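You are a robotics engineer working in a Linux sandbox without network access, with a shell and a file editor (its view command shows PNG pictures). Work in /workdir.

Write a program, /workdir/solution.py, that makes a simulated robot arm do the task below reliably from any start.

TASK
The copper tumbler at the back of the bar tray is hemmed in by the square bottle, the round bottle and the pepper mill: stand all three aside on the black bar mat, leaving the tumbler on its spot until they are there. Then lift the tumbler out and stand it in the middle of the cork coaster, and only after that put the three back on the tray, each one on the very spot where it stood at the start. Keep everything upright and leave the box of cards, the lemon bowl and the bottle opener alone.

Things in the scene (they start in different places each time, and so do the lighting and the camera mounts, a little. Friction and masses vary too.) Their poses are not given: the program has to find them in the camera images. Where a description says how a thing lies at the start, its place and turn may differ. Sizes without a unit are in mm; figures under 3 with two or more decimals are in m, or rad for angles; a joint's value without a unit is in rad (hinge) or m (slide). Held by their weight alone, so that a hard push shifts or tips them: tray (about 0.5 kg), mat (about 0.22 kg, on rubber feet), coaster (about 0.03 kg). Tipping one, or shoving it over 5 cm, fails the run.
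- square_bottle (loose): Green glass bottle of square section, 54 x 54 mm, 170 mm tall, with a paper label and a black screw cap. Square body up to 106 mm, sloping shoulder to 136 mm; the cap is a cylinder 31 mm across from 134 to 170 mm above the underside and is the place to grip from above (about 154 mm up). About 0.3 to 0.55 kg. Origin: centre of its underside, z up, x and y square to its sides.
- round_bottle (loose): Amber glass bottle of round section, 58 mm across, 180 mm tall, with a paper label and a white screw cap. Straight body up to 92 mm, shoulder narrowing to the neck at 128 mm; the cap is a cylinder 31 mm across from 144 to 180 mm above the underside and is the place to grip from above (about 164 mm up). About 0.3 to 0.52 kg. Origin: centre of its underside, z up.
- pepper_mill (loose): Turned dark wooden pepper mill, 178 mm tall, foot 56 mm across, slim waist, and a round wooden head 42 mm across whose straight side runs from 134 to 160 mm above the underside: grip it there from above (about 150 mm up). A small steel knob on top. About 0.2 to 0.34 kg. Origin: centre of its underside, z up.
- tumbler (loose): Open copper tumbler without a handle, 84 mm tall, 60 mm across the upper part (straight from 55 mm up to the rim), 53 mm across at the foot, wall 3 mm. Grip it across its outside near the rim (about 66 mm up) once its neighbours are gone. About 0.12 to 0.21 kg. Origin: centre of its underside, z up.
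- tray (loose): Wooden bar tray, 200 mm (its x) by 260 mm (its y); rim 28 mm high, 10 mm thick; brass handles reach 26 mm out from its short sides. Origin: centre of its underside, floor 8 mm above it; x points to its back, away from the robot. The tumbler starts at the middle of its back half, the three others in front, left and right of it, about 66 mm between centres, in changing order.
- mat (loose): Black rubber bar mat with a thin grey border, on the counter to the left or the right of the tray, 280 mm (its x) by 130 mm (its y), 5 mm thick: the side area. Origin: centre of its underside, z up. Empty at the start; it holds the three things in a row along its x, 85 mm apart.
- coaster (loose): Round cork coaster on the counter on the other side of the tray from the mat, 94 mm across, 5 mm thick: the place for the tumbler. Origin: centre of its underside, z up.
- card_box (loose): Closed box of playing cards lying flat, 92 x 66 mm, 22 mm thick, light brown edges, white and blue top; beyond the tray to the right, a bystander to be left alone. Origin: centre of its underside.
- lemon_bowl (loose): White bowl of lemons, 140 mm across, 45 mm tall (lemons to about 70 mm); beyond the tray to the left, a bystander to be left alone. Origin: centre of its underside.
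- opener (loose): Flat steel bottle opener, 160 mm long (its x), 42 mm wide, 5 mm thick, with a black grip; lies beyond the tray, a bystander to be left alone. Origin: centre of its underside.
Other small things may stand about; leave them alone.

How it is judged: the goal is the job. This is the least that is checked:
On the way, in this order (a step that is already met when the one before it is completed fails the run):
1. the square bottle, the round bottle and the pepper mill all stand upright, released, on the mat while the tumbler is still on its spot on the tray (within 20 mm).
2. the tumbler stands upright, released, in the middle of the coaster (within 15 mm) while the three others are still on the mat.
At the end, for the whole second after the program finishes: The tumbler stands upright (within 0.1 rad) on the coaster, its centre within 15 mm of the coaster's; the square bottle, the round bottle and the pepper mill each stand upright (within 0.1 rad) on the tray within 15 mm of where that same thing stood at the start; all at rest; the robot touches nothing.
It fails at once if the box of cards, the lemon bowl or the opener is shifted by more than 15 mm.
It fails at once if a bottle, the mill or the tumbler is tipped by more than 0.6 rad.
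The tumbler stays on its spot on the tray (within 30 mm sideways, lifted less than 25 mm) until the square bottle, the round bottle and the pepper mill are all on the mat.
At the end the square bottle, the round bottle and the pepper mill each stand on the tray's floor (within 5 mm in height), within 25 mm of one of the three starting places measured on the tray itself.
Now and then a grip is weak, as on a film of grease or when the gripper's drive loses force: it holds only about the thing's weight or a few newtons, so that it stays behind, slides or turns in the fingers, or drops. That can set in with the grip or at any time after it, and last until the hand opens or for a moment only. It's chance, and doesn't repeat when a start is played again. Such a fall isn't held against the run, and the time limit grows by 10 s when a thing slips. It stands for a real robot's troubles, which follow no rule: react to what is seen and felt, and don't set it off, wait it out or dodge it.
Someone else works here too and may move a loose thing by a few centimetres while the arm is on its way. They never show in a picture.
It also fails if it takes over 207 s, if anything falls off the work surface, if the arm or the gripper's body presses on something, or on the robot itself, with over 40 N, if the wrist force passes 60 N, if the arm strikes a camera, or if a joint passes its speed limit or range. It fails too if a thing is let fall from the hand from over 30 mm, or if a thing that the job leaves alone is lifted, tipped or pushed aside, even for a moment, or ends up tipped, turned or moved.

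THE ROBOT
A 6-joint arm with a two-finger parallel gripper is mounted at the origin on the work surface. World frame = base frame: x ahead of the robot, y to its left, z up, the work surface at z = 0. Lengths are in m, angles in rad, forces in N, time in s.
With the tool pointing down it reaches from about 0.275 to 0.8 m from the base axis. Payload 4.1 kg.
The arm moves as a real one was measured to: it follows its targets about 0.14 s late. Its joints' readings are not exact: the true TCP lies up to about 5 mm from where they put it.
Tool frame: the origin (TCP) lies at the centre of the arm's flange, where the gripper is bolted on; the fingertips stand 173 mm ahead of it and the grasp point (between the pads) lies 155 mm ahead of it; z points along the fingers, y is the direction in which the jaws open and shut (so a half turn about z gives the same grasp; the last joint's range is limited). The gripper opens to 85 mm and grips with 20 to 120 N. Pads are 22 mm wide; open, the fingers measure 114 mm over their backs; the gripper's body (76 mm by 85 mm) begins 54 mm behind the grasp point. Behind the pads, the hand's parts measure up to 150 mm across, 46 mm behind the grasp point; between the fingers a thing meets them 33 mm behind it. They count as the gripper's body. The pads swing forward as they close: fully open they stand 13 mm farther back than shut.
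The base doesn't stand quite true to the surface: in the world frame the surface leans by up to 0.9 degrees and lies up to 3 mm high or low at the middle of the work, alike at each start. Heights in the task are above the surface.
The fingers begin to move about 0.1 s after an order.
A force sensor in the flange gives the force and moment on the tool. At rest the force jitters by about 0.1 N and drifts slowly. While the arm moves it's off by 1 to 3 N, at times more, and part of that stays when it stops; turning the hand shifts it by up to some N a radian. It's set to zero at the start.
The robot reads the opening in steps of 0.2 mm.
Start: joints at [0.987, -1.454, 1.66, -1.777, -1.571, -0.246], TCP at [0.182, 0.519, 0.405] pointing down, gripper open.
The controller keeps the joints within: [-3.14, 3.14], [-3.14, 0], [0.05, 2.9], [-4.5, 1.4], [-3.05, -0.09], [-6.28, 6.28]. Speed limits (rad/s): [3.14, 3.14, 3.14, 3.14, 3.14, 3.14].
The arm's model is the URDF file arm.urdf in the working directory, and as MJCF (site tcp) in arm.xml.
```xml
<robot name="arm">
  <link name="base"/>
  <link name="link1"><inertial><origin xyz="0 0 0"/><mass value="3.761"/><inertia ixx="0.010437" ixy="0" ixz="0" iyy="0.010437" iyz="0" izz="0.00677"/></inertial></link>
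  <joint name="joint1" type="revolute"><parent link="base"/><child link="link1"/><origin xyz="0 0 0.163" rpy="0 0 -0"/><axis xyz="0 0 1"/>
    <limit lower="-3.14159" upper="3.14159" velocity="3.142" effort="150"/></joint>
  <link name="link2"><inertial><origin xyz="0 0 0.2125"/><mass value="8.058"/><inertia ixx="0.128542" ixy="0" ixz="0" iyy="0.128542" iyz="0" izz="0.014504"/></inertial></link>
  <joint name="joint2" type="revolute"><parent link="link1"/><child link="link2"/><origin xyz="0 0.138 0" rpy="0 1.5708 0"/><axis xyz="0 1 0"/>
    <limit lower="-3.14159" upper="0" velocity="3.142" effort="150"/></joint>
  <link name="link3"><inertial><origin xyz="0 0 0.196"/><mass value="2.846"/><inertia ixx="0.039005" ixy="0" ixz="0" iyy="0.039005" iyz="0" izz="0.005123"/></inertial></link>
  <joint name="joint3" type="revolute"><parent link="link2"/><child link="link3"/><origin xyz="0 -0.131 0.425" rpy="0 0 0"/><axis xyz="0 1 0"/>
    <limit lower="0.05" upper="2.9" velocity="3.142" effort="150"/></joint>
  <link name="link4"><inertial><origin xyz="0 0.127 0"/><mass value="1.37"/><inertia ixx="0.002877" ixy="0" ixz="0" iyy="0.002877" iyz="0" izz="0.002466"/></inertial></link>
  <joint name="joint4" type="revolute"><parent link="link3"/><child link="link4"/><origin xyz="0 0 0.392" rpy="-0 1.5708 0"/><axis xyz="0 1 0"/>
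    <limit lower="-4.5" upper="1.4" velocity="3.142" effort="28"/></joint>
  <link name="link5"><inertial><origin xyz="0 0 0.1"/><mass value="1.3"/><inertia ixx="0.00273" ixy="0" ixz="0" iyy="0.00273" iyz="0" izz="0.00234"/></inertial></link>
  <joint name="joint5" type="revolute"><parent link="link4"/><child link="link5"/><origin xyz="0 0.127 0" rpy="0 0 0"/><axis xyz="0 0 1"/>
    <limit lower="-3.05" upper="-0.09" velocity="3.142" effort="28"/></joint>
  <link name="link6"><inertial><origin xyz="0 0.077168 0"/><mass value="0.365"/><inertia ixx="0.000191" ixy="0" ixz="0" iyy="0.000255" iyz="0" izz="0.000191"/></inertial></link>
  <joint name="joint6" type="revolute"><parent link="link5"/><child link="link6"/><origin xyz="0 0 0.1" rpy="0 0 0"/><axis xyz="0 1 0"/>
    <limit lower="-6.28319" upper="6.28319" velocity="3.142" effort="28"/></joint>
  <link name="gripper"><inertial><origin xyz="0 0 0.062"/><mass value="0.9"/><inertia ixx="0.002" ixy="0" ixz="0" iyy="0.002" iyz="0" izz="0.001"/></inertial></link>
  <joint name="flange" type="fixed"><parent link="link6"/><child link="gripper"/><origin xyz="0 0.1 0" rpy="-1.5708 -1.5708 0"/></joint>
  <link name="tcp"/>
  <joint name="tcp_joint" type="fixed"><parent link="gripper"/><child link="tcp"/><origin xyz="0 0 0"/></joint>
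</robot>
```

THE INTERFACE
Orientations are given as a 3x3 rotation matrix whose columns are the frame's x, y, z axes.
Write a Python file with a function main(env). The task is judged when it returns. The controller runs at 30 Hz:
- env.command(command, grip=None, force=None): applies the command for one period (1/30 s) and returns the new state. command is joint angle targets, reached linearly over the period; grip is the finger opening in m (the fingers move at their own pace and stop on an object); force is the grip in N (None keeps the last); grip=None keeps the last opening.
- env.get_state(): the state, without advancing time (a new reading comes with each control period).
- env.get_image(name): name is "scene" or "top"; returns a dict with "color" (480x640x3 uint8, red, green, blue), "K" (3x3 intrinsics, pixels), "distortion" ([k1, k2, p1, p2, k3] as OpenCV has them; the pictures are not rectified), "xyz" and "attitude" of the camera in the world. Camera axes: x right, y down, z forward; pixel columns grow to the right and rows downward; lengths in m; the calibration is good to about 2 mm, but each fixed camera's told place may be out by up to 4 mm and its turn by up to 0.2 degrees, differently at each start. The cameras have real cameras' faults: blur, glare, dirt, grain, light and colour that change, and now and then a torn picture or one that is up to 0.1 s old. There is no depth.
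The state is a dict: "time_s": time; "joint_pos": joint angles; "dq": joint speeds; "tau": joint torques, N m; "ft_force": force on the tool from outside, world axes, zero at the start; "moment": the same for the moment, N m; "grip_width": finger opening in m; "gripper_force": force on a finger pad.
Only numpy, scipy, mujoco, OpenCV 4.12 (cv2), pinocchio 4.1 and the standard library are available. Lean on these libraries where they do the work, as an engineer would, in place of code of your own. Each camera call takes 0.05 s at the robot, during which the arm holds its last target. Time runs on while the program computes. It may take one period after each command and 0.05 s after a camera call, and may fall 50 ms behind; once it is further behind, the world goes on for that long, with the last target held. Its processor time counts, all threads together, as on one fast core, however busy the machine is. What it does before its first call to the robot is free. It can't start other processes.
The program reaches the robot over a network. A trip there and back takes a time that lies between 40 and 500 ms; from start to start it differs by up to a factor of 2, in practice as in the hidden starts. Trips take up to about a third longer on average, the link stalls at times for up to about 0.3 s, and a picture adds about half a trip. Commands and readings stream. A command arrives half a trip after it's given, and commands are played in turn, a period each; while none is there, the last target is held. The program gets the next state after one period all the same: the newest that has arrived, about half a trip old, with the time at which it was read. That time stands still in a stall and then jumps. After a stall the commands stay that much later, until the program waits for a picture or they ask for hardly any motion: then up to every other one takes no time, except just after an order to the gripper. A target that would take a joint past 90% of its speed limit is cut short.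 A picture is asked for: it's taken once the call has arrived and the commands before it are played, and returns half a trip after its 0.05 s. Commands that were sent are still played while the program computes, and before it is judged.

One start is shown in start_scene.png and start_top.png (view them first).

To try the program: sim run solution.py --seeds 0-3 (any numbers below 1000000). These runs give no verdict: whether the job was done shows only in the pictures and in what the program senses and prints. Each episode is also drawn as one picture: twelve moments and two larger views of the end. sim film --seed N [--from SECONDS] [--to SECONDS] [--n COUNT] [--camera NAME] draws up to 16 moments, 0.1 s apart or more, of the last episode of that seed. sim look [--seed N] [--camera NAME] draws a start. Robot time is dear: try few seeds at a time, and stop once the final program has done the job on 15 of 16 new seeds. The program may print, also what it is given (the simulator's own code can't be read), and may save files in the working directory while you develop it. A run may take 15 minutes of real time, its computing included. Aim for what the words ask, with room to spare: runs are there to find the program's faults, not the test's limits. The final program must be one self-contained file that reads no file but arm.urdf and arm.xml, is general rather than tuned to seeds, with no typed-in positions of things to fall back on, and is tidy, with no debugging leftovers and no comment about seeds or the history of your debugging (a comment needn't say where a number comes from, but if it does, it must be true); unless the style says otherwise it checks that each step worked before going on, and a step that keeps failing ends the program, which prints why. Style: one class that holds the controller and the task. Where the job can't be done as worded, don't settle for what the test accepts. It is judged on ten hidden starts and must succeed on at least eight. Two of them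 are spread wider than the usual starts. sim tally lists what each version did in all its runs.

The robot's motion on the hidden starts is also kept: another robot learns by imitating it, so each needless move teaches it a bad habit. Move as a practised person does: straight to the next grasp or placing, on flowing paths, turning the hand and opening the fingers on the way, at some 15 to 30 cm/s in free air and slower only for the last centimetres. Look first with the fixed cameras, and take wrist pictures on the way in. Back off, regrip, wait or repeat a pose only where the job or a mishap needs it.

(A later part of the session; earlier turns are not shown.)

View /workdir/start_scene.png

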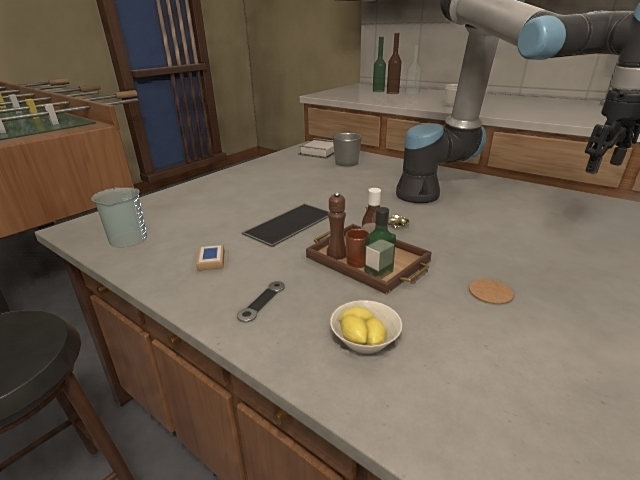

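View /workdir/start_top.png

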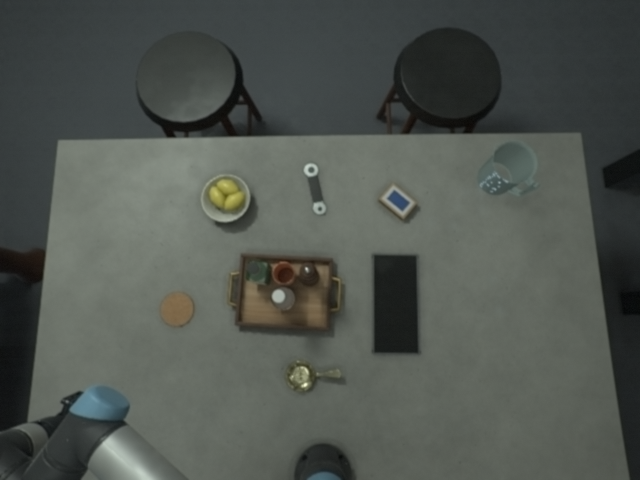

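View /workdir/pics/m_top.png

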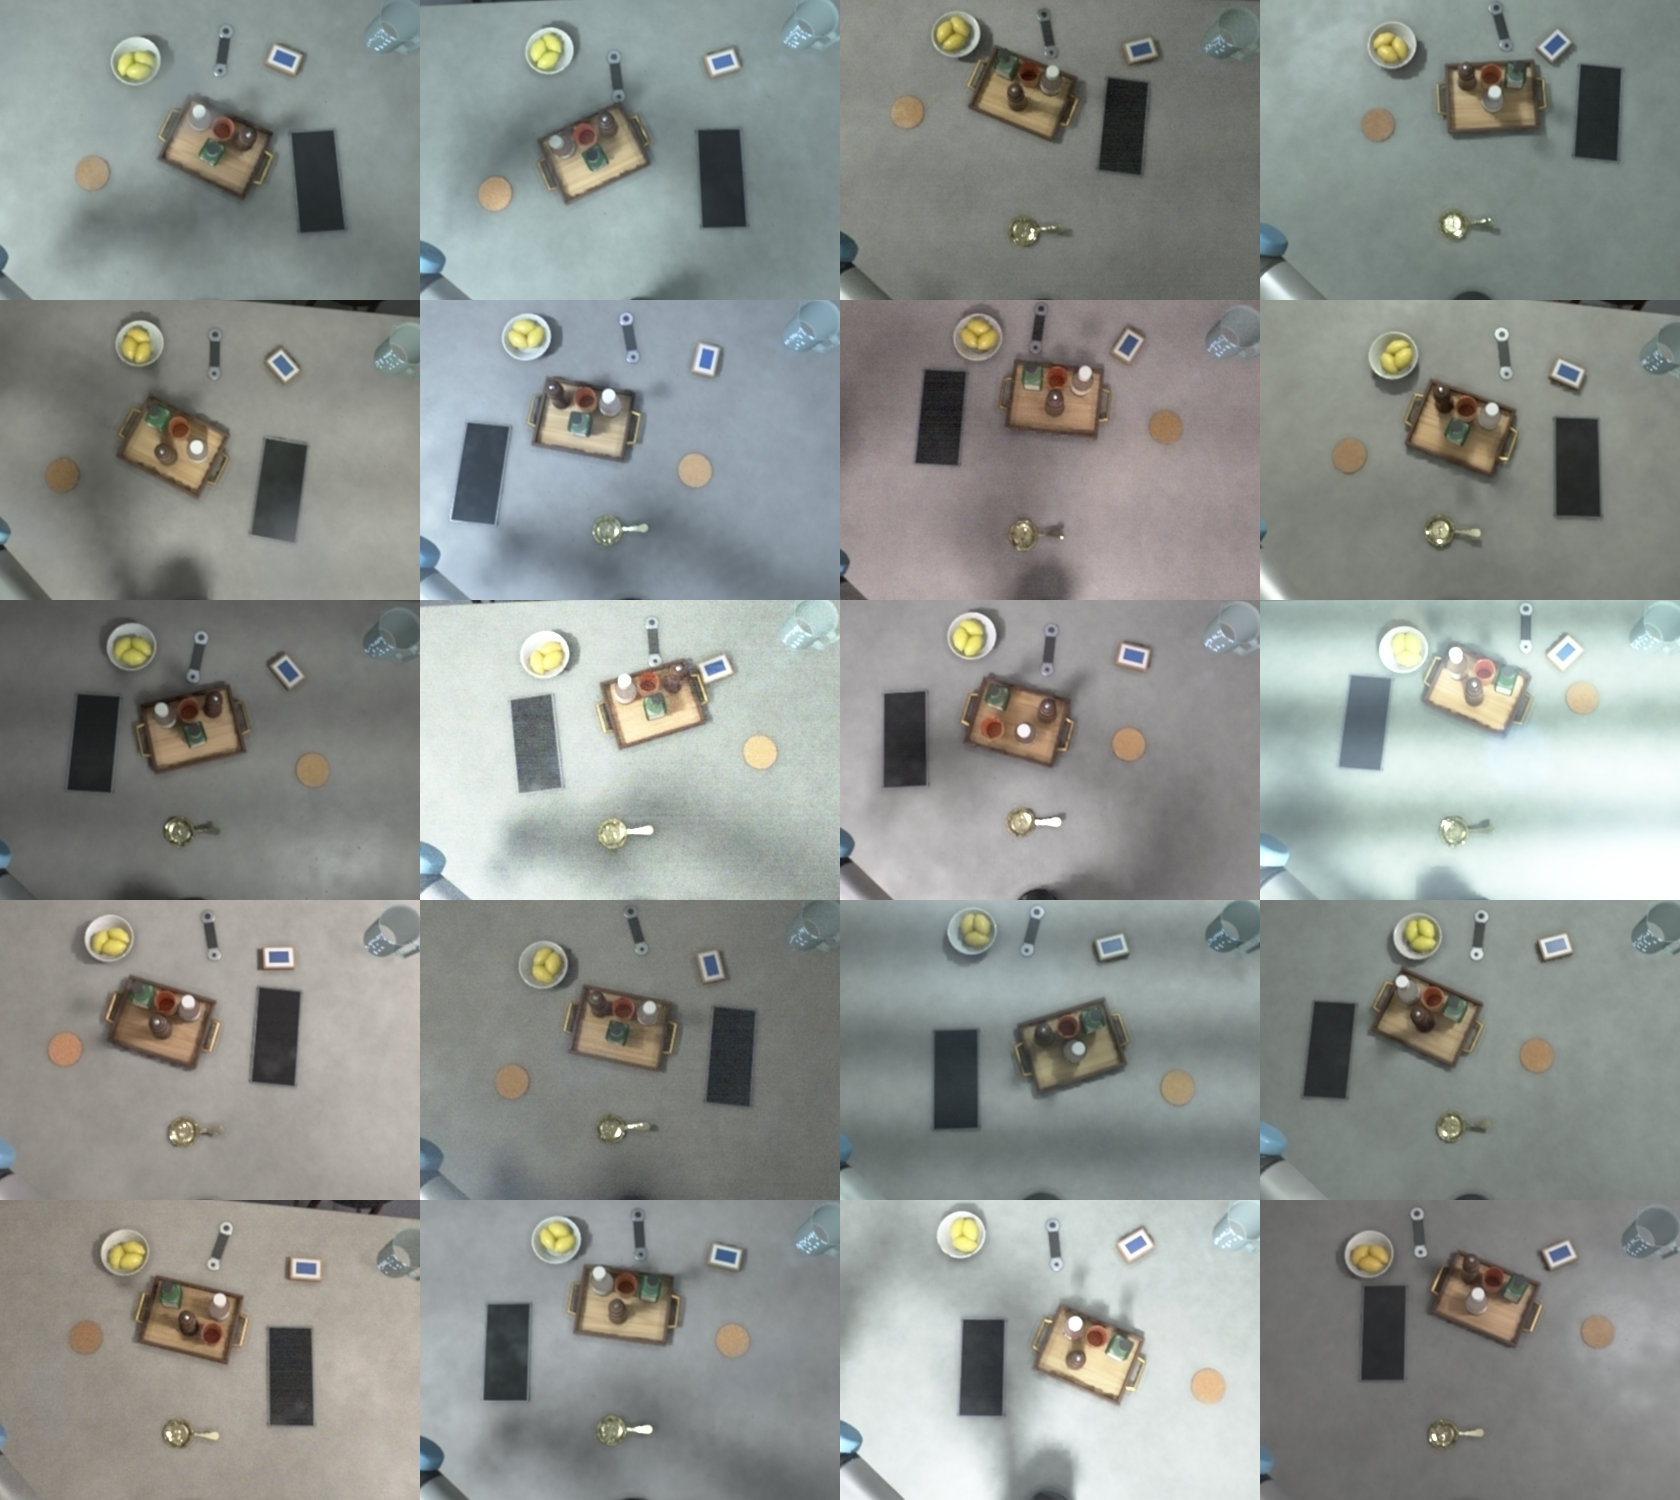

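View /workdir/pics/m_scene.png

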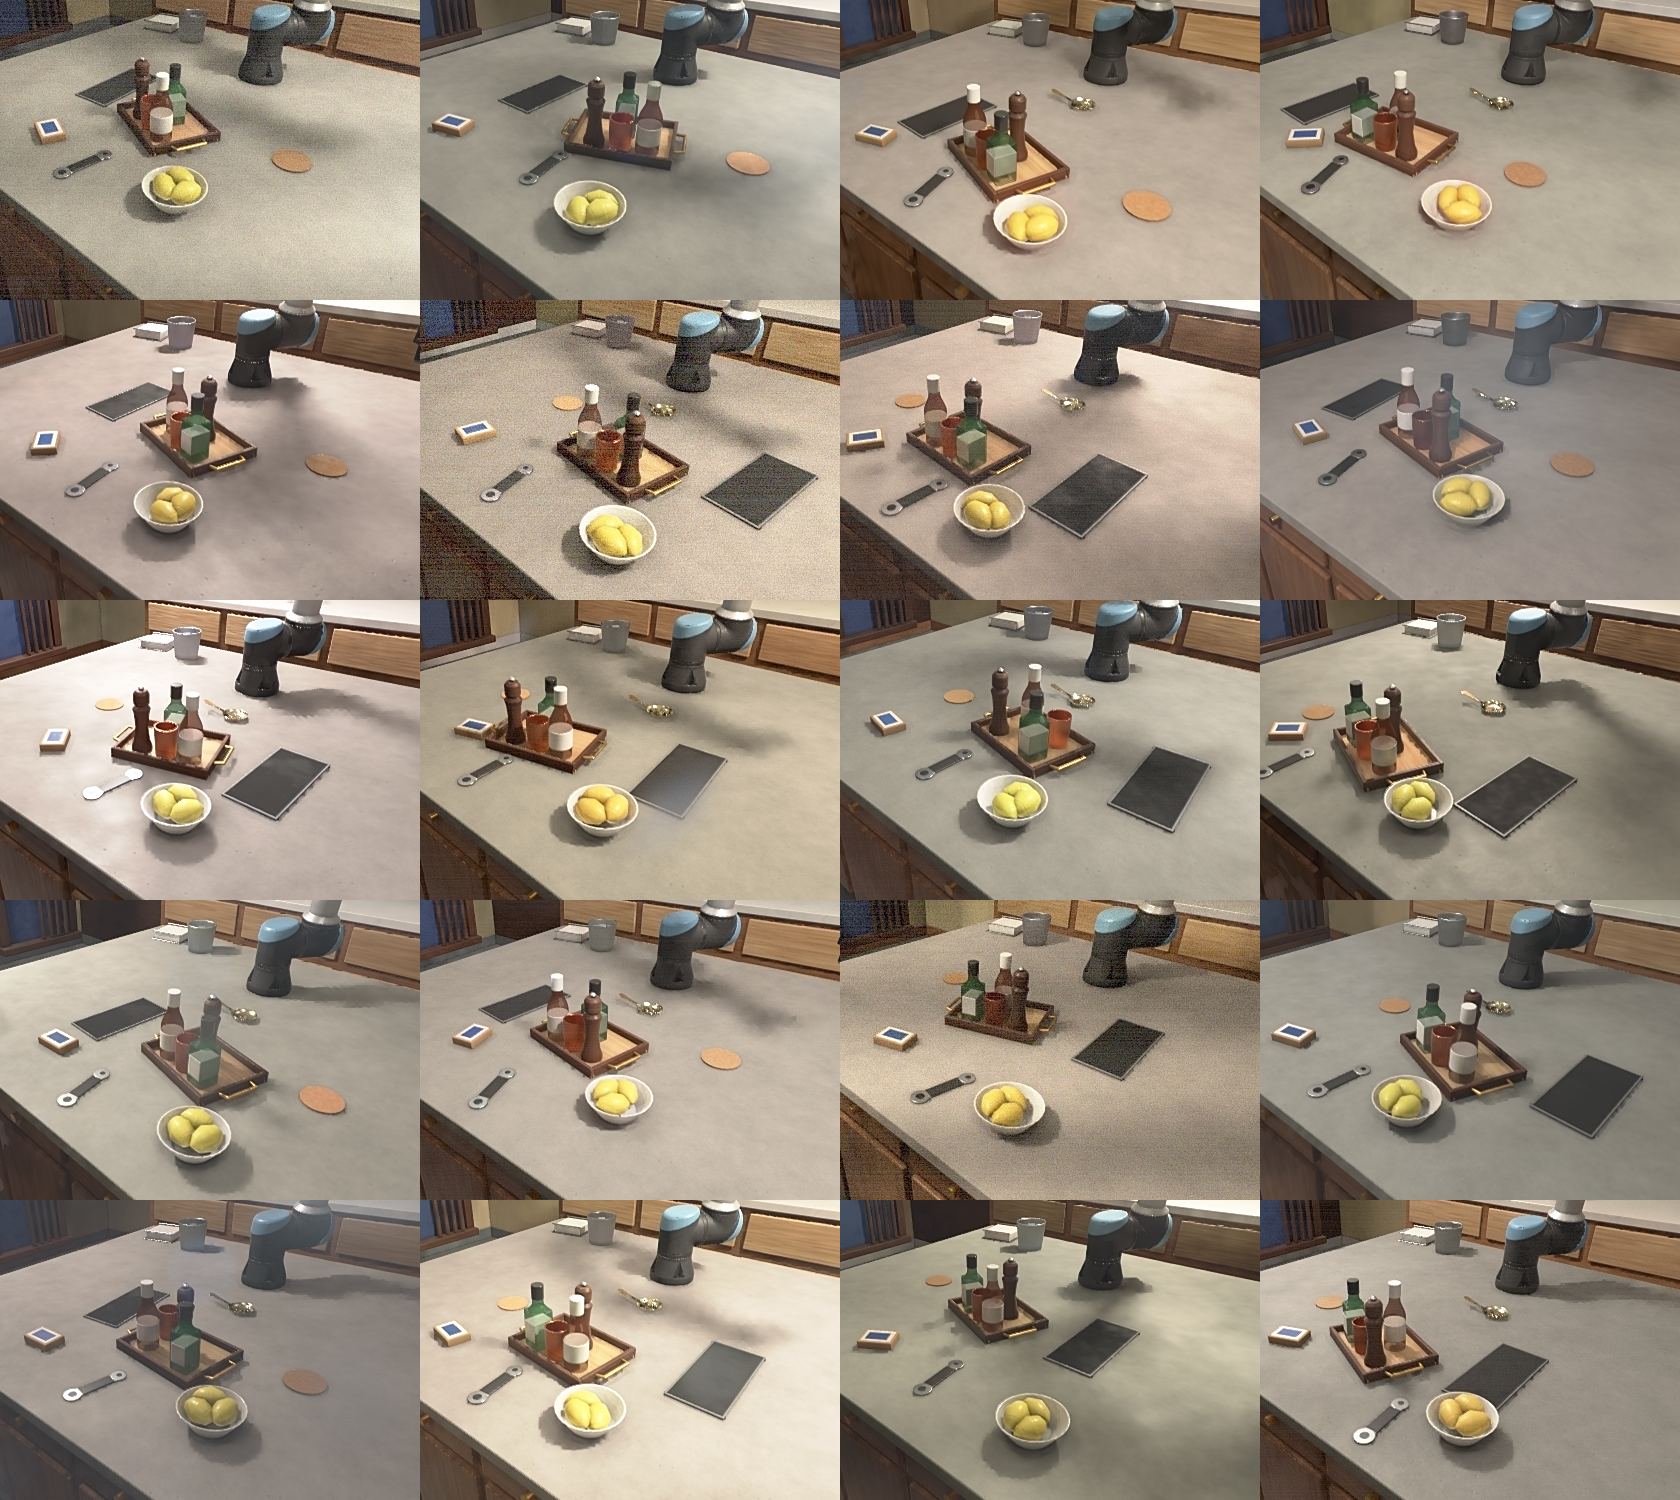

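```bash
cd /workdir; cat > zoom.py <<'E'
import pickle,cv2,numpy as np,sys
def proj(im,P):
    R=im['attitude'];return cv2.projectPoints(np.array(P,float).reshape(-1,3),cv2.Rodrigues(R.T)[0],-R.T@im['xyz'],im['K'],im['distortion'])[0].reshape(-1,2)
cs={1:((175,150),(200,120)),10:((180,120),(195,120)),8:((190,120),(175,125)),16:((190,115),(180,125)),11:((215,85),(130,125)),9:((235,100),(125,125))}
rows=[]
for s,(a,b) in cs.items():
    d=pickle.load(open(f'd/s{s}.pkl','rb'))
    t=d[0][1]['color'][140+a[1]-65:140+a[1]+65,110+a[0]-70:110+a[0]+70,::-1]
    u=d[1][1]['color'][110+b[1]-65:110+b[1]+65,170+b[0]-70:170+b[0]+70,::-1]
    rows.append(cv2.resize(np.hstack([t,u]),None,fx=3.5,fy=3.5,interpolation=cv2.INTER_CUBIC))
cv2.imwrite('pics/z.png',np.vstack([np.hstack(rows[i:i+2]) for i in (0,2,4)]))
E
python zoom.py
```

View /workdir/pics/z.png

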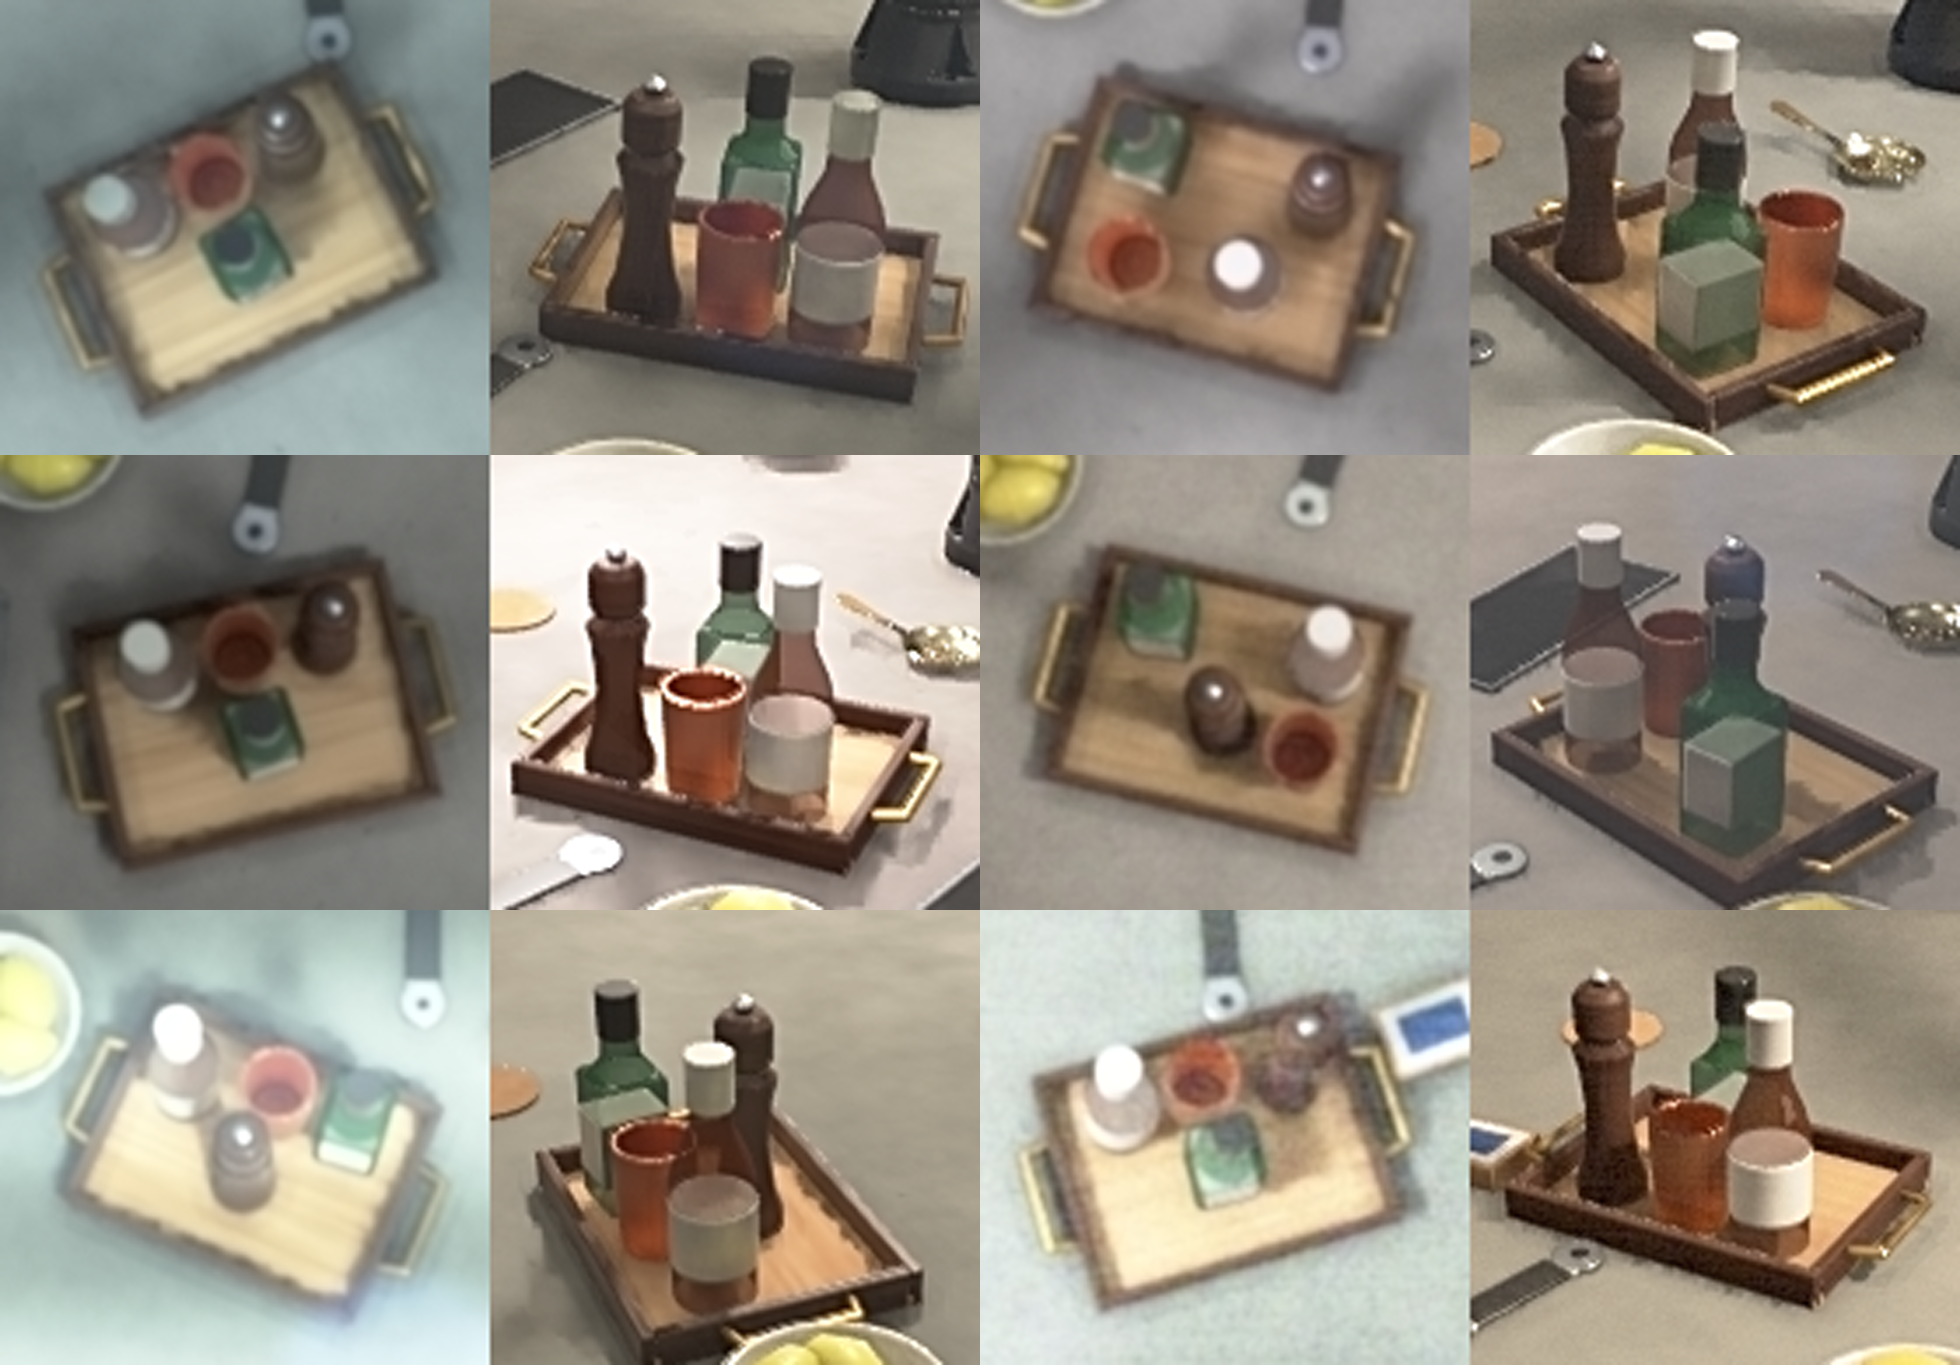

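```bash
cd /workdir; cat > vis.py <<'E'
from types import SimpleNamespace

import cv2
import numpy as np
from scipy.spatial.transform import Rotation

cv2.setNumThreads(1)

# ---------------------------------------------------------------- the things

# Colours as a share of the counter's red, green and blue.
COLOURS = {
    "counter": (1.0, 1.0, 1.0), "robot": (0.3, 0.3, 0.3),
    "rim": (0.55, 0.38, 0.33), "floor": (1.25, 0.95, 0.68),
    "rubber": (0.33, 0.33, 0.34), "border": (0.8, 0.8, 0.8), "cork": (1.3, 0.95, 0.68),
    "green": (0.35, 0.55, 0.42), "green_label": (0.65, 0.75, 0.62), "black": (0.35, 0.36, 0.38),
    "amber": (0.72, 0.52, 0.46), "amber_label": (0.95, 0.85, 0.8), "white": (1.4, 1.4, 1.4),
    "walnut": (0.55, 0.38, 0.33), "steel": (1.1, 1.05, 1.05),
    "copper": (0.95, 0.47, 0.36), "hollow": (0.75, 0.35, 0.28),
    "china": (1.15, 1.15, 1.1), "lemon": (1.35, 1.25, 0.55),
}


def turned(*rings):
    """Corners of a solid of revolution through (height, radius) rings given in mm."""
    a = np.linspace(0, 2 * np.pi, 24, endpoint=False)
    return np.vstack([np.c_[r * np.cos(a), r * np.sin(a), np.full(a.size, z)] for z, r in rings]) / 1000


def block(x, y, z):
    """Corners of a box whose ranges are given in mm."""
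    return np.array([(i, j, k) for i in x for j in y for k in z]) / 1000


# Each thing as convex parts, in the order in which they cover each other seen from above.
SHAPES = {
    "tray": [("floor", block((-90, 90), (-120, 120), (8,))),
             ("rim", block((-100, -90), (-130, 130), (0, 28))), ("rim", block((90, 100), (-130, 130), (0, 28))),
             ("rim", block((-100, 100), (-130, -120), (0, 28))), ("rim", block((-100, 100), (120, 130), (0, 28)))],
    "mat": [("border", block((-140, 140), (-65, 65), (0, 5))), ("rubber", block((-135, 135), (-60, 60), (5,)))],
    "coaster": [("cork", turned((0, 47), (5, 47)))],
    "lemon_bowl": [("china", turned((0, 35), (25, 60), (45, 70))), ("lemon", turned((45, 48), (65, 35)))],
    "square_bottle": [("green", block((-27, 27), (-27, 27), (0, 25))),
                      ("green_label", block((-27, 27), (-27, 27), (25, 78))),
                      ("green", np.vstack([block((-27, 27), (-27, 27), (78, 106)), turned((122, 14))])),
                      ("green", turned((122, 13), (134, 13))), ("black", turned((134, 15.5), (170, 15.5)))],
    "round_bottle": [("amber", turned((0, 29), (22, 29))), ("amber_label", turned((22, 29), (70, 29))),
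                     ("amber", turned((70, 29), (92, 29), (128, 13))), ("amber", turned((128, 13), (144, 13))),
                     ("white", turned((144, 15.5), (180, 15.5)))],
    "pepper_mill": [("walnut", turned((0, 28), (15, 28), (45, 20))), ("walnut", turned((45, 20), (75, 17))),
                    ("walnut", turned((75, 17), (118, 23), (128, 16))),
                    ("walnut", turned((130, 16), (134, 21), (160, 21), (168, 12))),
                    ("steel", turned((168, 6), (178, 5)))],
    "tumbler": [("copper", turned((0, 26.5), (55, 30), (84, 30))), ("hollow", turned((84, 26)))],
}
FLAT = ("mat", "coaster", "tray")
CORNERED = ("tray", "mat", "square_bottle")
SURFACE = np.array([0.0, 0.0, 0.0])  # the counter's height is SURFACE @ (1, x, y)


def surface_height(xy):
    return SURFACE[0] + np.asarray(xy)[..., :2] @ SURFACE[1:]


def placed(points, pose):
    """World positions of a thing's points; a pose is (x, y, height above the counter, yaw)."""
    c, s = np.cos(pose[3]), np.sin(pose[3])
    world = points @ np.array([[c, s, 0], [-s, c, 0], [0, 0, 1]]) + pose[:3]
    world[:, 2] += surface_height(world)
    world[:, :2] -= np.outer(points[:, 2], SURFACE[1:])
    return world


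# ---------------------------------------------------------------- vision

OPPONENT = np.array([[0.33, 0.33, 0.33], [1.4, -1.4, 0.0], [0.5, 0.5, -1.0]], np.float32)
TINT = {name: OPPONENT @ np.float32(rgb) for name, rgb in COLOURS.items()}
WORK_AREA = np.mgrid[0.3:0.8:0.02, -0.5:0.5:0.02, 0:1].reshape(3, -1).T


def make_view(picture, correction, robot=()):
    """A picture made ready: undistorted, balanced on the counter, in opponent colours."""
    view = SimpleNamespace(K=picture["K"], told=(picture["xyz"], picture["attitude"]), robot=robot)
    aim(view, correction)
    rgb = cv2.undistort(picture["color"], view.K, picture["distortion"]).astype(np.float32)
    counter = np.median(sample(rgb, project(view, WORK_AREA)), axis=0)
    view.image = cv2.GaussianBlur(cv2.transform(rgb, OPPONENT / counter), (0, 0), 0.7)
    return view


def aim(view, correction):
    """Set the camera's pose to the told one plus a small (shift, turn)."""
    view.correction = np.array(correction, float)
    view.xyz = view.told[0] + correction[:3]
    view.R = Rotation.from_rotvec(correction[3:]).as_matrix() @ view.told[1]


def project(view, points):
    p = (points - view.xyz) @ (view.R @ view.K.T)
    return p[..., :2] / p[..., 2:]


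def sample(image, pixels):
    grid = np.asarray(pixels, np.float32).reshape(-1, pixels.shape[-2], 2)
    values = cv2.remap(image, grid, None, cv2.INTER_LINEAR, borderMode=cv2.BORDER_REPLICATE)
    return values.reshape(pixels.shape[:-1] + image.shape[2:])


def layers(view, poses):
    """All parts as (owner, colour, corners in the owner's frame, corners in the world), far to near."""
    groups = []
    for name, pose in poses.items():
        far = 9 - FLAT.index(name) if name in FLAT else np.linalg.norm(view.xyz - [*pose[:2], 0.1])
        groups.append((far, [(name, colour, p, placed(p, pose)) for colour, p in SHAPES[name]]))
    for p in view.robot:
        groups.append((np.linalg.norm(view.xyz - p.mean(0)), [("robot", "robot", p, p)]))
    return [part for _, parts in sorted(groups, key=lambda g: -g[0]) for part in parts]


def sketch(view, parts):
    """Image of part numbers (0 is the counter) and each part's outline as corner indices."""
    labels, hulls = np.zeros(view.image.shape[:2], np.uint8), []
    for number, (_, _, _, world) in enumerate(parts, 1):
        pixels = project(view, world).astype(np.float32)
        hull = cv2.convexHull(pixels, returnPoints=False)[:, 0]
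        cv2.fillConvexPoly(labels, np.int32(np.round(pixels[hull] * 16)), number, shift=4)
        hulls.append(hull)
    return labels, hulls


def look_up(labels, pixels):
    u = np.clip(np.rint(pixels[..., 0]).astype(np.intp), 0, labels.shape[1] - 1)
    v = np.clip(np.rint(pixels[..., 1]).astype(np.intp), 0, labels.shape[0] - 1)
    return labels[v, u]


def outlines(view, poses, names, spacing=2.0):
    """Visible edge points of the named things: place on the thing, normal in the image, tint on both sides."""
    parts = layers(view, poses)
    labels, hulls = sketch(view, parts)
    tints = np.array([TINT["counter"]] + [TINT[part[1]] for part in parts])
    found = {name: [] for name in names}
    for number, ((name, colour, local, world), hull) in enumerate(zip(parts, hulls), 1):
        if name not in found:
            continue
        loop = np.r_[hull, hull[0]]
        pixels = project(view, world[loop])
        sides = np.diff(pixels, axis=0)
        lengths = np.linalg.norm(sides, axis=1) + 1e-9
        ends = np.cumsum(lengths)
        along = np.arange(0.5, ends[-1], spacing * (2 if name in ("tray", "mat") else 1))
        i = np.searchsorted(ends, along)
        share = (1 - (ends[i] - along) / lengths[i])[:, None]
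        points = local[loop[i]] * (1 - share) + local[loop[i + 1]] * share
        normals = np.c_[sides[i, 1], -sides[i, 0]] / lengths[i, None]
        at = project(view, placed(points, poses[name]))
        inner, outer = look_up(labels, at - 0.8 * normals), look_up(labels, at + 1.6 * normals)
        seen = (inner == number) & (outer < number) & np.any(tints[outer] != tints[number], axis=1)
        if name not in FLAT:
            seen &= points[:, 2] > 0.02
        found[name].append((points[seen], normals[seen], tints[inner[seen]], tints[outer[seen]], outer[seen] == 0))
    return {name: SimpleNamespace(**dict(zip(("points", "normals", "inner", "outer", "free"),
                                             map(np.concatenate, zip(*pieces))))) for name, pieces in found.items()}


def search(views, poses, name, centre, reach, step, yaws):
    """Try a thing on a grid of places and turns; return the places, best first, with their match (at most 1)."""
    n = int(reach / step) if np.isscalar(reach) else None
    nx, ny = (np.broadcast_to(reach, 2) / step).astype(int)
    shifts = np.mgrid[-nx:nx + 1, -ny:ny + 1, 0:1].reshape(3, -1).T * step
    gap = max(1.6, 350 * step)
    scenery = []
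    for view in views:
        parts = layers(view, {**poses, name: centre})
        first = [part[0] for part in parts].index(name)
        parts = [part for part in parts if part[0] != name]
        tints = np.array([TINT["counter"]] + [TINT[part[1]] for part in parts])
        scenery.append((sketch(view, parts)[0], tints, first))
    trials, scores = [], []
    for yaw in yaws:
        pose = np.r_[centre[:3], yaw]
        total, count = 0, 0
        for view, (labels, tints, first) in zip(views, scenery):
            bare = SimpleNamespace(**{**vars(view), "robot": ()})
            edge = outlines(bare, {name: pose}, [name], 1.5 * gap)[name]
            at = np.float32(project(view, placed(edge.points, pose) + shifts[:, None]))
            inside, outside = at - np.float32(gap * edge.normals), at + np.float32(gap * edge.normals)
            behind = look_up(labels, outside)
            visible = (behind <= first) & (look_up(labels, inside) <= first)
            expected = edge.inner - np.where(edge.free[:, None], tints[behind], edge.outer)
            inner = sample(view.image, inside)
            seen = inner - sample(view.image, outside)
            dot = lambda a, b: np.einsum("...k,...k", a, b)
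            agreement = dot(seen, expected) / np.sqrt((dot(seen, seen) + 0.02) * (dot(expected, expected) + 0.02))
            error = (inner - edge.inner) * np.float32([0.6, 1, 1])
            agreement = agreement * (0.4 + 0.6 / (1 + dot(error, error) / 0.08))
            total = total + (agreement * visible).sum(1) / len(edge.points)
            count = count + visible.mean(1)
        scores.append(total / (count + 0.15 * len(views)))
        trials.append(pose + np.c_[shifts, np.zeros(len(shifts))])
    scores, trials = np.concatenate(scores), np.vstack(trials)
    order = np.argsort(-scores)
    return trials[order], scores[order]


def edge_offsets(view, edge, pose, reach):
    """How far along its normal each edge point finds its edge in the picture (pixels), and how clearly."""
    at = project(view, placed(edge.points, pose))
    steps = np.arange(-reach - 1, reach + 1.1, 0.5)
    profile = sample(view.image, at[:, None] + steps[:, None] * edge.normals[:, None])
    slope = profile[:, :-2] - profile[:, 2:]
    expected = edge.inner - edge.outer
    expected /= np.linalg.norm(expected, axis=1, keepdims=True)
    strength = np.maximum(np.einsum("nsk,nk->ns", slope, expected), 0.4 * np.linalg.norm(slope, axis=2))
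    steps = steps[2:-2]
    left, mid, right = strength[:, :-2], strength[:, 1:-1], strength[:, 2:]
    merit = mid * ((mid >= left) & (mid > right)) * np.exp(-0.5 * (steps / reach) ** 2)
    pick = np.arange(len(at)), merit.argmax(1)
    left, mid, right = left[pick], mid[pick], right[pick]
    offsets = steps[pick[1]] + np.clip(0.25 * (right - left) / (2 * mid - left - right + 1e-9), -0.25, 0.25)
    return at, offsets, merit[pick] ** 2 / (merit[pick] ** 2 + 0.05 ** 2)


CAMERA_DOUBT = np.array([0.002] * 3 + [0.0015] * 3)


def refine(views, poses, names, cameras=False, height=False, reaches=(3, 2, 1.5, 1.5)):
    """Fit the named things' outlines to the pictures' edges, optionally with the cameras' poses.

    Returns the new poses and, for each thing, the share of its visible outline that lies on an edge.
    """
    poses = {name: np.array(pose, float) for name, pose in poses.items()}
    size = 4 * len(names) + 6 * len(views)
    for reach in reaches:
        stiffness = np.r_[np.concatenate([[50, 50, 50 if height else 1e6, 10 if name in CORNERED else 1e6] for name in names]),
                          np.tile(1 / CAMERA_DOUBT if cameras else np.full(6, 1e7), len(views))] ** 2
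        normal, pull = np.diag(stiffness), np.zeros(size)
        support = {name: [] for name in names}
        for v, view in enumerate(views):
            camera = np.arange(6) + 4 * len(names) + 6 * v
            if cameras:
                pull[camera] -= view.correction / CAMERA_DOUBT ** 2
            for k, (name, edge) in enumerate(outlines(view, poses, names).items()):
                if len(edge.points) == 0:
                    continue
                at, offsets, clarity = edge_offsets(view, edge, poses[name], reach)
                world = placed(edge.points, poses[name])
                slope = np.einsum("nk,jnk->nj", edge.normals, project(view, world + 1e-4 * np.eye(3)[:, None]) - at) / 1e-4
                lever = world - poses[name][:3]
                jacobian = np.c_[slope, np.cross(lever, slope)[:, 2], -slope, -np.cross(world - view.xyz, slope)]
                weight = clarity / (1 + (offsets / (0.4 * reach)) ** 2)
                columns = np.r_[4 * k:4 * k + 4, camera]
                normal[np.ix_(columns, columns)] += jacobian.T @ (weight[:, None] * jacobian)
                pull[columns] += jacobian.T @ (weight * offsets)
                support[name].append(clarity * (np.abs(offsets) < 1))
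        change = np.linalg.solve(normal, pull)
        for k, name in enumerate(names):
            poses[name] += change[4 * k:4 * k + 4]
        if cameras:
            for view, delta in zip(views, change[4 * len(names):].reshape(-1, 6)):
                aim(view, view.correction + delta)
    return poses, {name: np.concatenate(s + [np.zeros(5)]).mean() for name, s in support.items()}
E
cat > t1.py <<'E'
import pickle,sys,time
from vis import *
np.set_printoptions(precision=3,suppress=True,linewidth=200)
TH=['round_bottle','tumbler','square_bottle','pepper_mill']
def margin(t,s,d=.025):
    far=np.linalg.norm(t[:,:2]-t[0,:2],axis=1)>d
    return '%.2f/%.2f'%(s[0],s[far][0] if far.any() else 0)
def survey(top,sc):
    poses={};msg=''
    for n,c,reach,step,yaws in (('tray',[.57,0,0,0],(.2,.2),.01,np.arange(-.7,.71,.1)),('mat',[.55,0,0,0],(.2,.5),.012,np.arange(-.4,.41,.1)),('coaster',[.55,0,0,0],(.25,.5),.008,[0]),('lemon_bowl',[.8,.1,0,0],(.2,.4),.01,[0])):
        t,s=search([top],poses,n,np.array(c,float),reach,step,yaws); poses[n]=t[0]; msg+=' '+n[:4]+' '+margin(t,s,.05)
        poses,_=refine([top],poses,[n],reaches=(4,3,2))
    for n in TH:
        c=poses['tray'].copy(); c[2]=.008
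        t,s=search([top],poses,n,c,(.12,.13),.004,c[3]+np.arange(0,1.5,.39) if n=='square_bottle' else [0]); poses[n]=t[0]; msg+=' '+n[:4]+' '+margin(t,s)
    poses,_=refine([top],poses,TH,reaches=(2,1.5))
    names=[n for n in poses if n!='lemon_bowl']
    poses,q=refine([top,sc],poses,names,cameras=True,reaches=(4,3,3,2,2,1.5,1.5))
    return poses,msg,q
def draw(v,img,poses,centre,half=60,f=4):
    c=project(v,np.array([centre]))[0].astype(int)
    M=np.array([[f,0,-f*(c[0]-half)],[0,f,-f*(c[1]-half)]],float)
    o=cv2.warpAffine(cv2.undistort(img['color'],img['K'],img['distortion'])[...,::-1].copy(),M,(2*half*f,2*half*f),flags=cv2.INTER_CUBIC)
    for n,e in outlines(v,poses,list(poses)).items():
        for p in project(v,placed(e.points,poses[n])): cv2.circle(o,tuple(np.int32((M@[*p,1])*4)),4,(255,255,0),-1,shift=2)
    return o
if __name__=='__main__':
    out=[];res={}
    for s in range(int(sys.argv[1]),int(sys.argv[2])):
        d=pickle.load(open(f'd/s{s}.pkl','rb'))
        t0=time.time()
        top,sc=make_view(d[0][1],np.zeros(6)),make_view(d[1][1],np.zeros(6))
        poses,msg,q=survey(top,sc)
        print(s,'%.1fs'%(time.time()-t0),msg,np.array(list(q.values())))
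        res[s]=(poses,top.correction,sc.correction)
        c=[*poses['tray'][:2],.07]
        out.append(np.hstack([draw(top,d[0][1],poses,c),draw(sc,d[1][1],poses,c)]))
    pickle.dump(res,open('d/res.pkl','wb'))
    for k in range(0,len(out)-5,6): cv2.imwrite(f'pics/o{k//6}.png',np.vstack([np.hstack(out[k+i:k+i+2]) for i in (0,2,4)]))
E
OMP_NUM_THREADS=1 python t1.py 0 20
```

View /workdir/pics/o1.png

```text
0 1.4s  tray 0.49/0.29 mat 0.63/0.39 coas 0.47/0.32 lemo 0.41/0.12 roun 0.32/0.28 tumb 0.15/0.15 squa 0.27/0.16 pepp 0.39/0.36 [0.509 0.53  0.581 0.401 0.203 0.554 0.259]
1 1.3s  tray 0.52/0.26 mat 0.65/0.40 coas 0.58/0.32 lemo 0.44/0.14 roun 0.37/0.30 tumb 0.19/0.17 squa 0.28/0.13 pepp 0.38/0.32 [0.548 0.574 0.707 0.456 0.303 0.567 0.683]
2 1.3s  tray 0.42/0.23 mat 0.64/0.42 coas 0.52/0.24 lemo 0.36/0.21 roun 0.38/0.26 tumb 0.26/0.25 squa 0.24/0.17 pepp 0.59/0.33 [0.596 0.566 0.667 0.477 0.269 0.314 0.665]
3 1.3s  tray 0.47/0.23 mat 0.66/0.37 coas 0.51/0.44 lemo 0.30/0.18 roun 0.33/0.24 tumb 0.29/0.26 squa 0.28/0.16 pepp 0.51/0.39 [0.503 0.578 0.671 0.516 0.529 0.429 0.546]
4 1.1s  tray 0.42/0.24 mat 0.64/0.42 coas 0.40/0.35 lemo 0.47/0.12 roun 0.47/0.34 tumb 0.25/0.15 squa 0.31/0.17 pepp 0.39/0.33 [0.378 0.551 0.467 0.612 0.158 0.369 0.654]
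5 1.3s  tray 0.47/0.23 mat 0.65/0.37 coas 0.50/0.26 lemo 0.48/0.15 roun 0.23/0.21 tumb 0.23/0.17 squa 0.32/0.25 pepp 0.39/0.34 [0.586 0.581 0.591 0.148 0.292 0.409 0.252]
6 1.3s  tray 0.50/0.24 mat 0.64/0.38 coas 0.43/0.20 lemo 0.46/0.18 roun 0.52/0.33 tumb 0.24/0.22 squa 0.32/0.16 pepp 0.59/0.42 [0.612 0.544 0.503 0.624 0.197 0.325 0.618]
7 1.2s  tray 0.51/0.25 mat 0.65/0.37 coas 0.48/0.33 lemo 0.42/0.15 roun 0.36/0.25 tumb 0.26/0.25 squa 0.32/0.19 pepp 0.38/0.37 [0.53  0.565 0.557 0.429 0.222 0.411 0.324]
8 1.0s  tray 0.55/0.27 mat 0.63/0.38 coas 0.51/0.30 lemo 0.46/0.13 roun 0.41/0.34 tumb 0.23/0.18 squa 0.33/0.22 pepp 0.46/0.44 [0.533 0.506 0.517 0.499 0.325 0.505 0.724]
9 0.9s  tray 0.50/0.28 mat 0.64/0.38 coas 0.42/0.32 lemo 0.41/0.21 roun 0.39/0.22 tumb 0.18/0.18 squa 0.24/0.19 pepp 0.35/0.34 [0.627 0.478 0.395 0.514 0.14  0.411 0.161]
10 1.0s  tray 0.53/0.26 mat 0.67/0.39 coas 0.52/0.25 lemo 0.43/0.14 roun 0.49/0.32 tumb 0.26/0.18 squa 0.28/0.18 pepp 0.42/0.35 [0.587 0.463 0.572 0.716 0.498 0.375 0.732]
11 1.3s  tray 0.40/0.21 mat 0.58/0.36 coas 0.39/0.27 lemo 0.41/0.16 roun 0.34/0.31 tumb 0.21/0.16 squa 0.28/0.15 pepp 0.52/0.28 [0.355 0.562 0.519 0.379 0.248 0.489 0.632]
12 1.2s  tray 0.49/0.24 mat 0.67/0.47 coas 0.54/0.30 lemo 0.36/0.14 roun 0.41/0.24 tumb 0.18/0.17 squa 0.25/0.17 pepp 0.54/0.35 [0.411 0.61  0.639 0.515 0.193 0.231 0.596]
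13 0.8s  tray 0.43/0.23 mat 0.65/0.40 coas 0.49/0.36 lemo 0.49/0.13 roun 0.31/0.30 tumb 0.26/0.18 squa 0.30/0.18 pepp 0.37/0.36 [0.467 0.513 0.618 0.26  0.169 0.527 0.269]
14 0.8s  tray 0.40/0.24 mat 0.63/0.37 coas 0.50/0.33 lemo 0.25/0.15 roun 0.32/0.21 tumb 0.17/0.15 squa 0.21/0.18 pepp 0.38/0.34 [0.322 0.546 0.465 0.643 0.378 0.436 0.588]
15 0.9s  tray 0.52/0.25 mat 0.64/0.37 coas 0.57/0.28 lemo 0.35/0.13 roun 0.29/0.27 tumb 0.19/0.17 squa 0.25/0.16 pepp 0.42/0.33 [0.61  0.507 0.641 0.426 0.244 0.472 0.631]
16 1.0s  tray 0.54/0.29 mat 0.66/0.39 coas 0.41/0.29 lemo 0.36/0.14 roun 0.40/0.29 tumb 0.25/0.22 squa 0.29/0.18 pepp 0.60/0.39 [0.646 0.548 0.443 0.431 0.447 0.282 0.628]
17 1.2s  tray 0.48/0.23 mat 0.66/0.40 coas 0.52/0.35 lemo 0.46/0.20 roun 0.34/0.28 tumb 0.26/0.19 squa 0.28/0.19 pepp 0.37/0.34 [0.544 0.575 0.481 0.406 0.268 0.432 0.177]
18 1.2s  tray 0.53/0.27 mat 0.64/0.37 coas 0.48/0.31 lemo 0.46/0.13 roun 0.35/0.27 tumb 0.23/0.14 squa 0.28/0.19 pepp 0.44/0.41 [0.539 0.534 0.586 0.225 0.293 0.516 0.314]
19 1.2s  tray 0.51/0.26 mat 0.66/0.41 coas 0.47/0.47 lemo 0.46/0.18 roun 0.30/0.24 tumb 0.26/0.21 squa 0.27/0.16 pepp 0.55/0.34 [0.461 0.522 0.091 0.51  0.468 0.531 0.613]
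```

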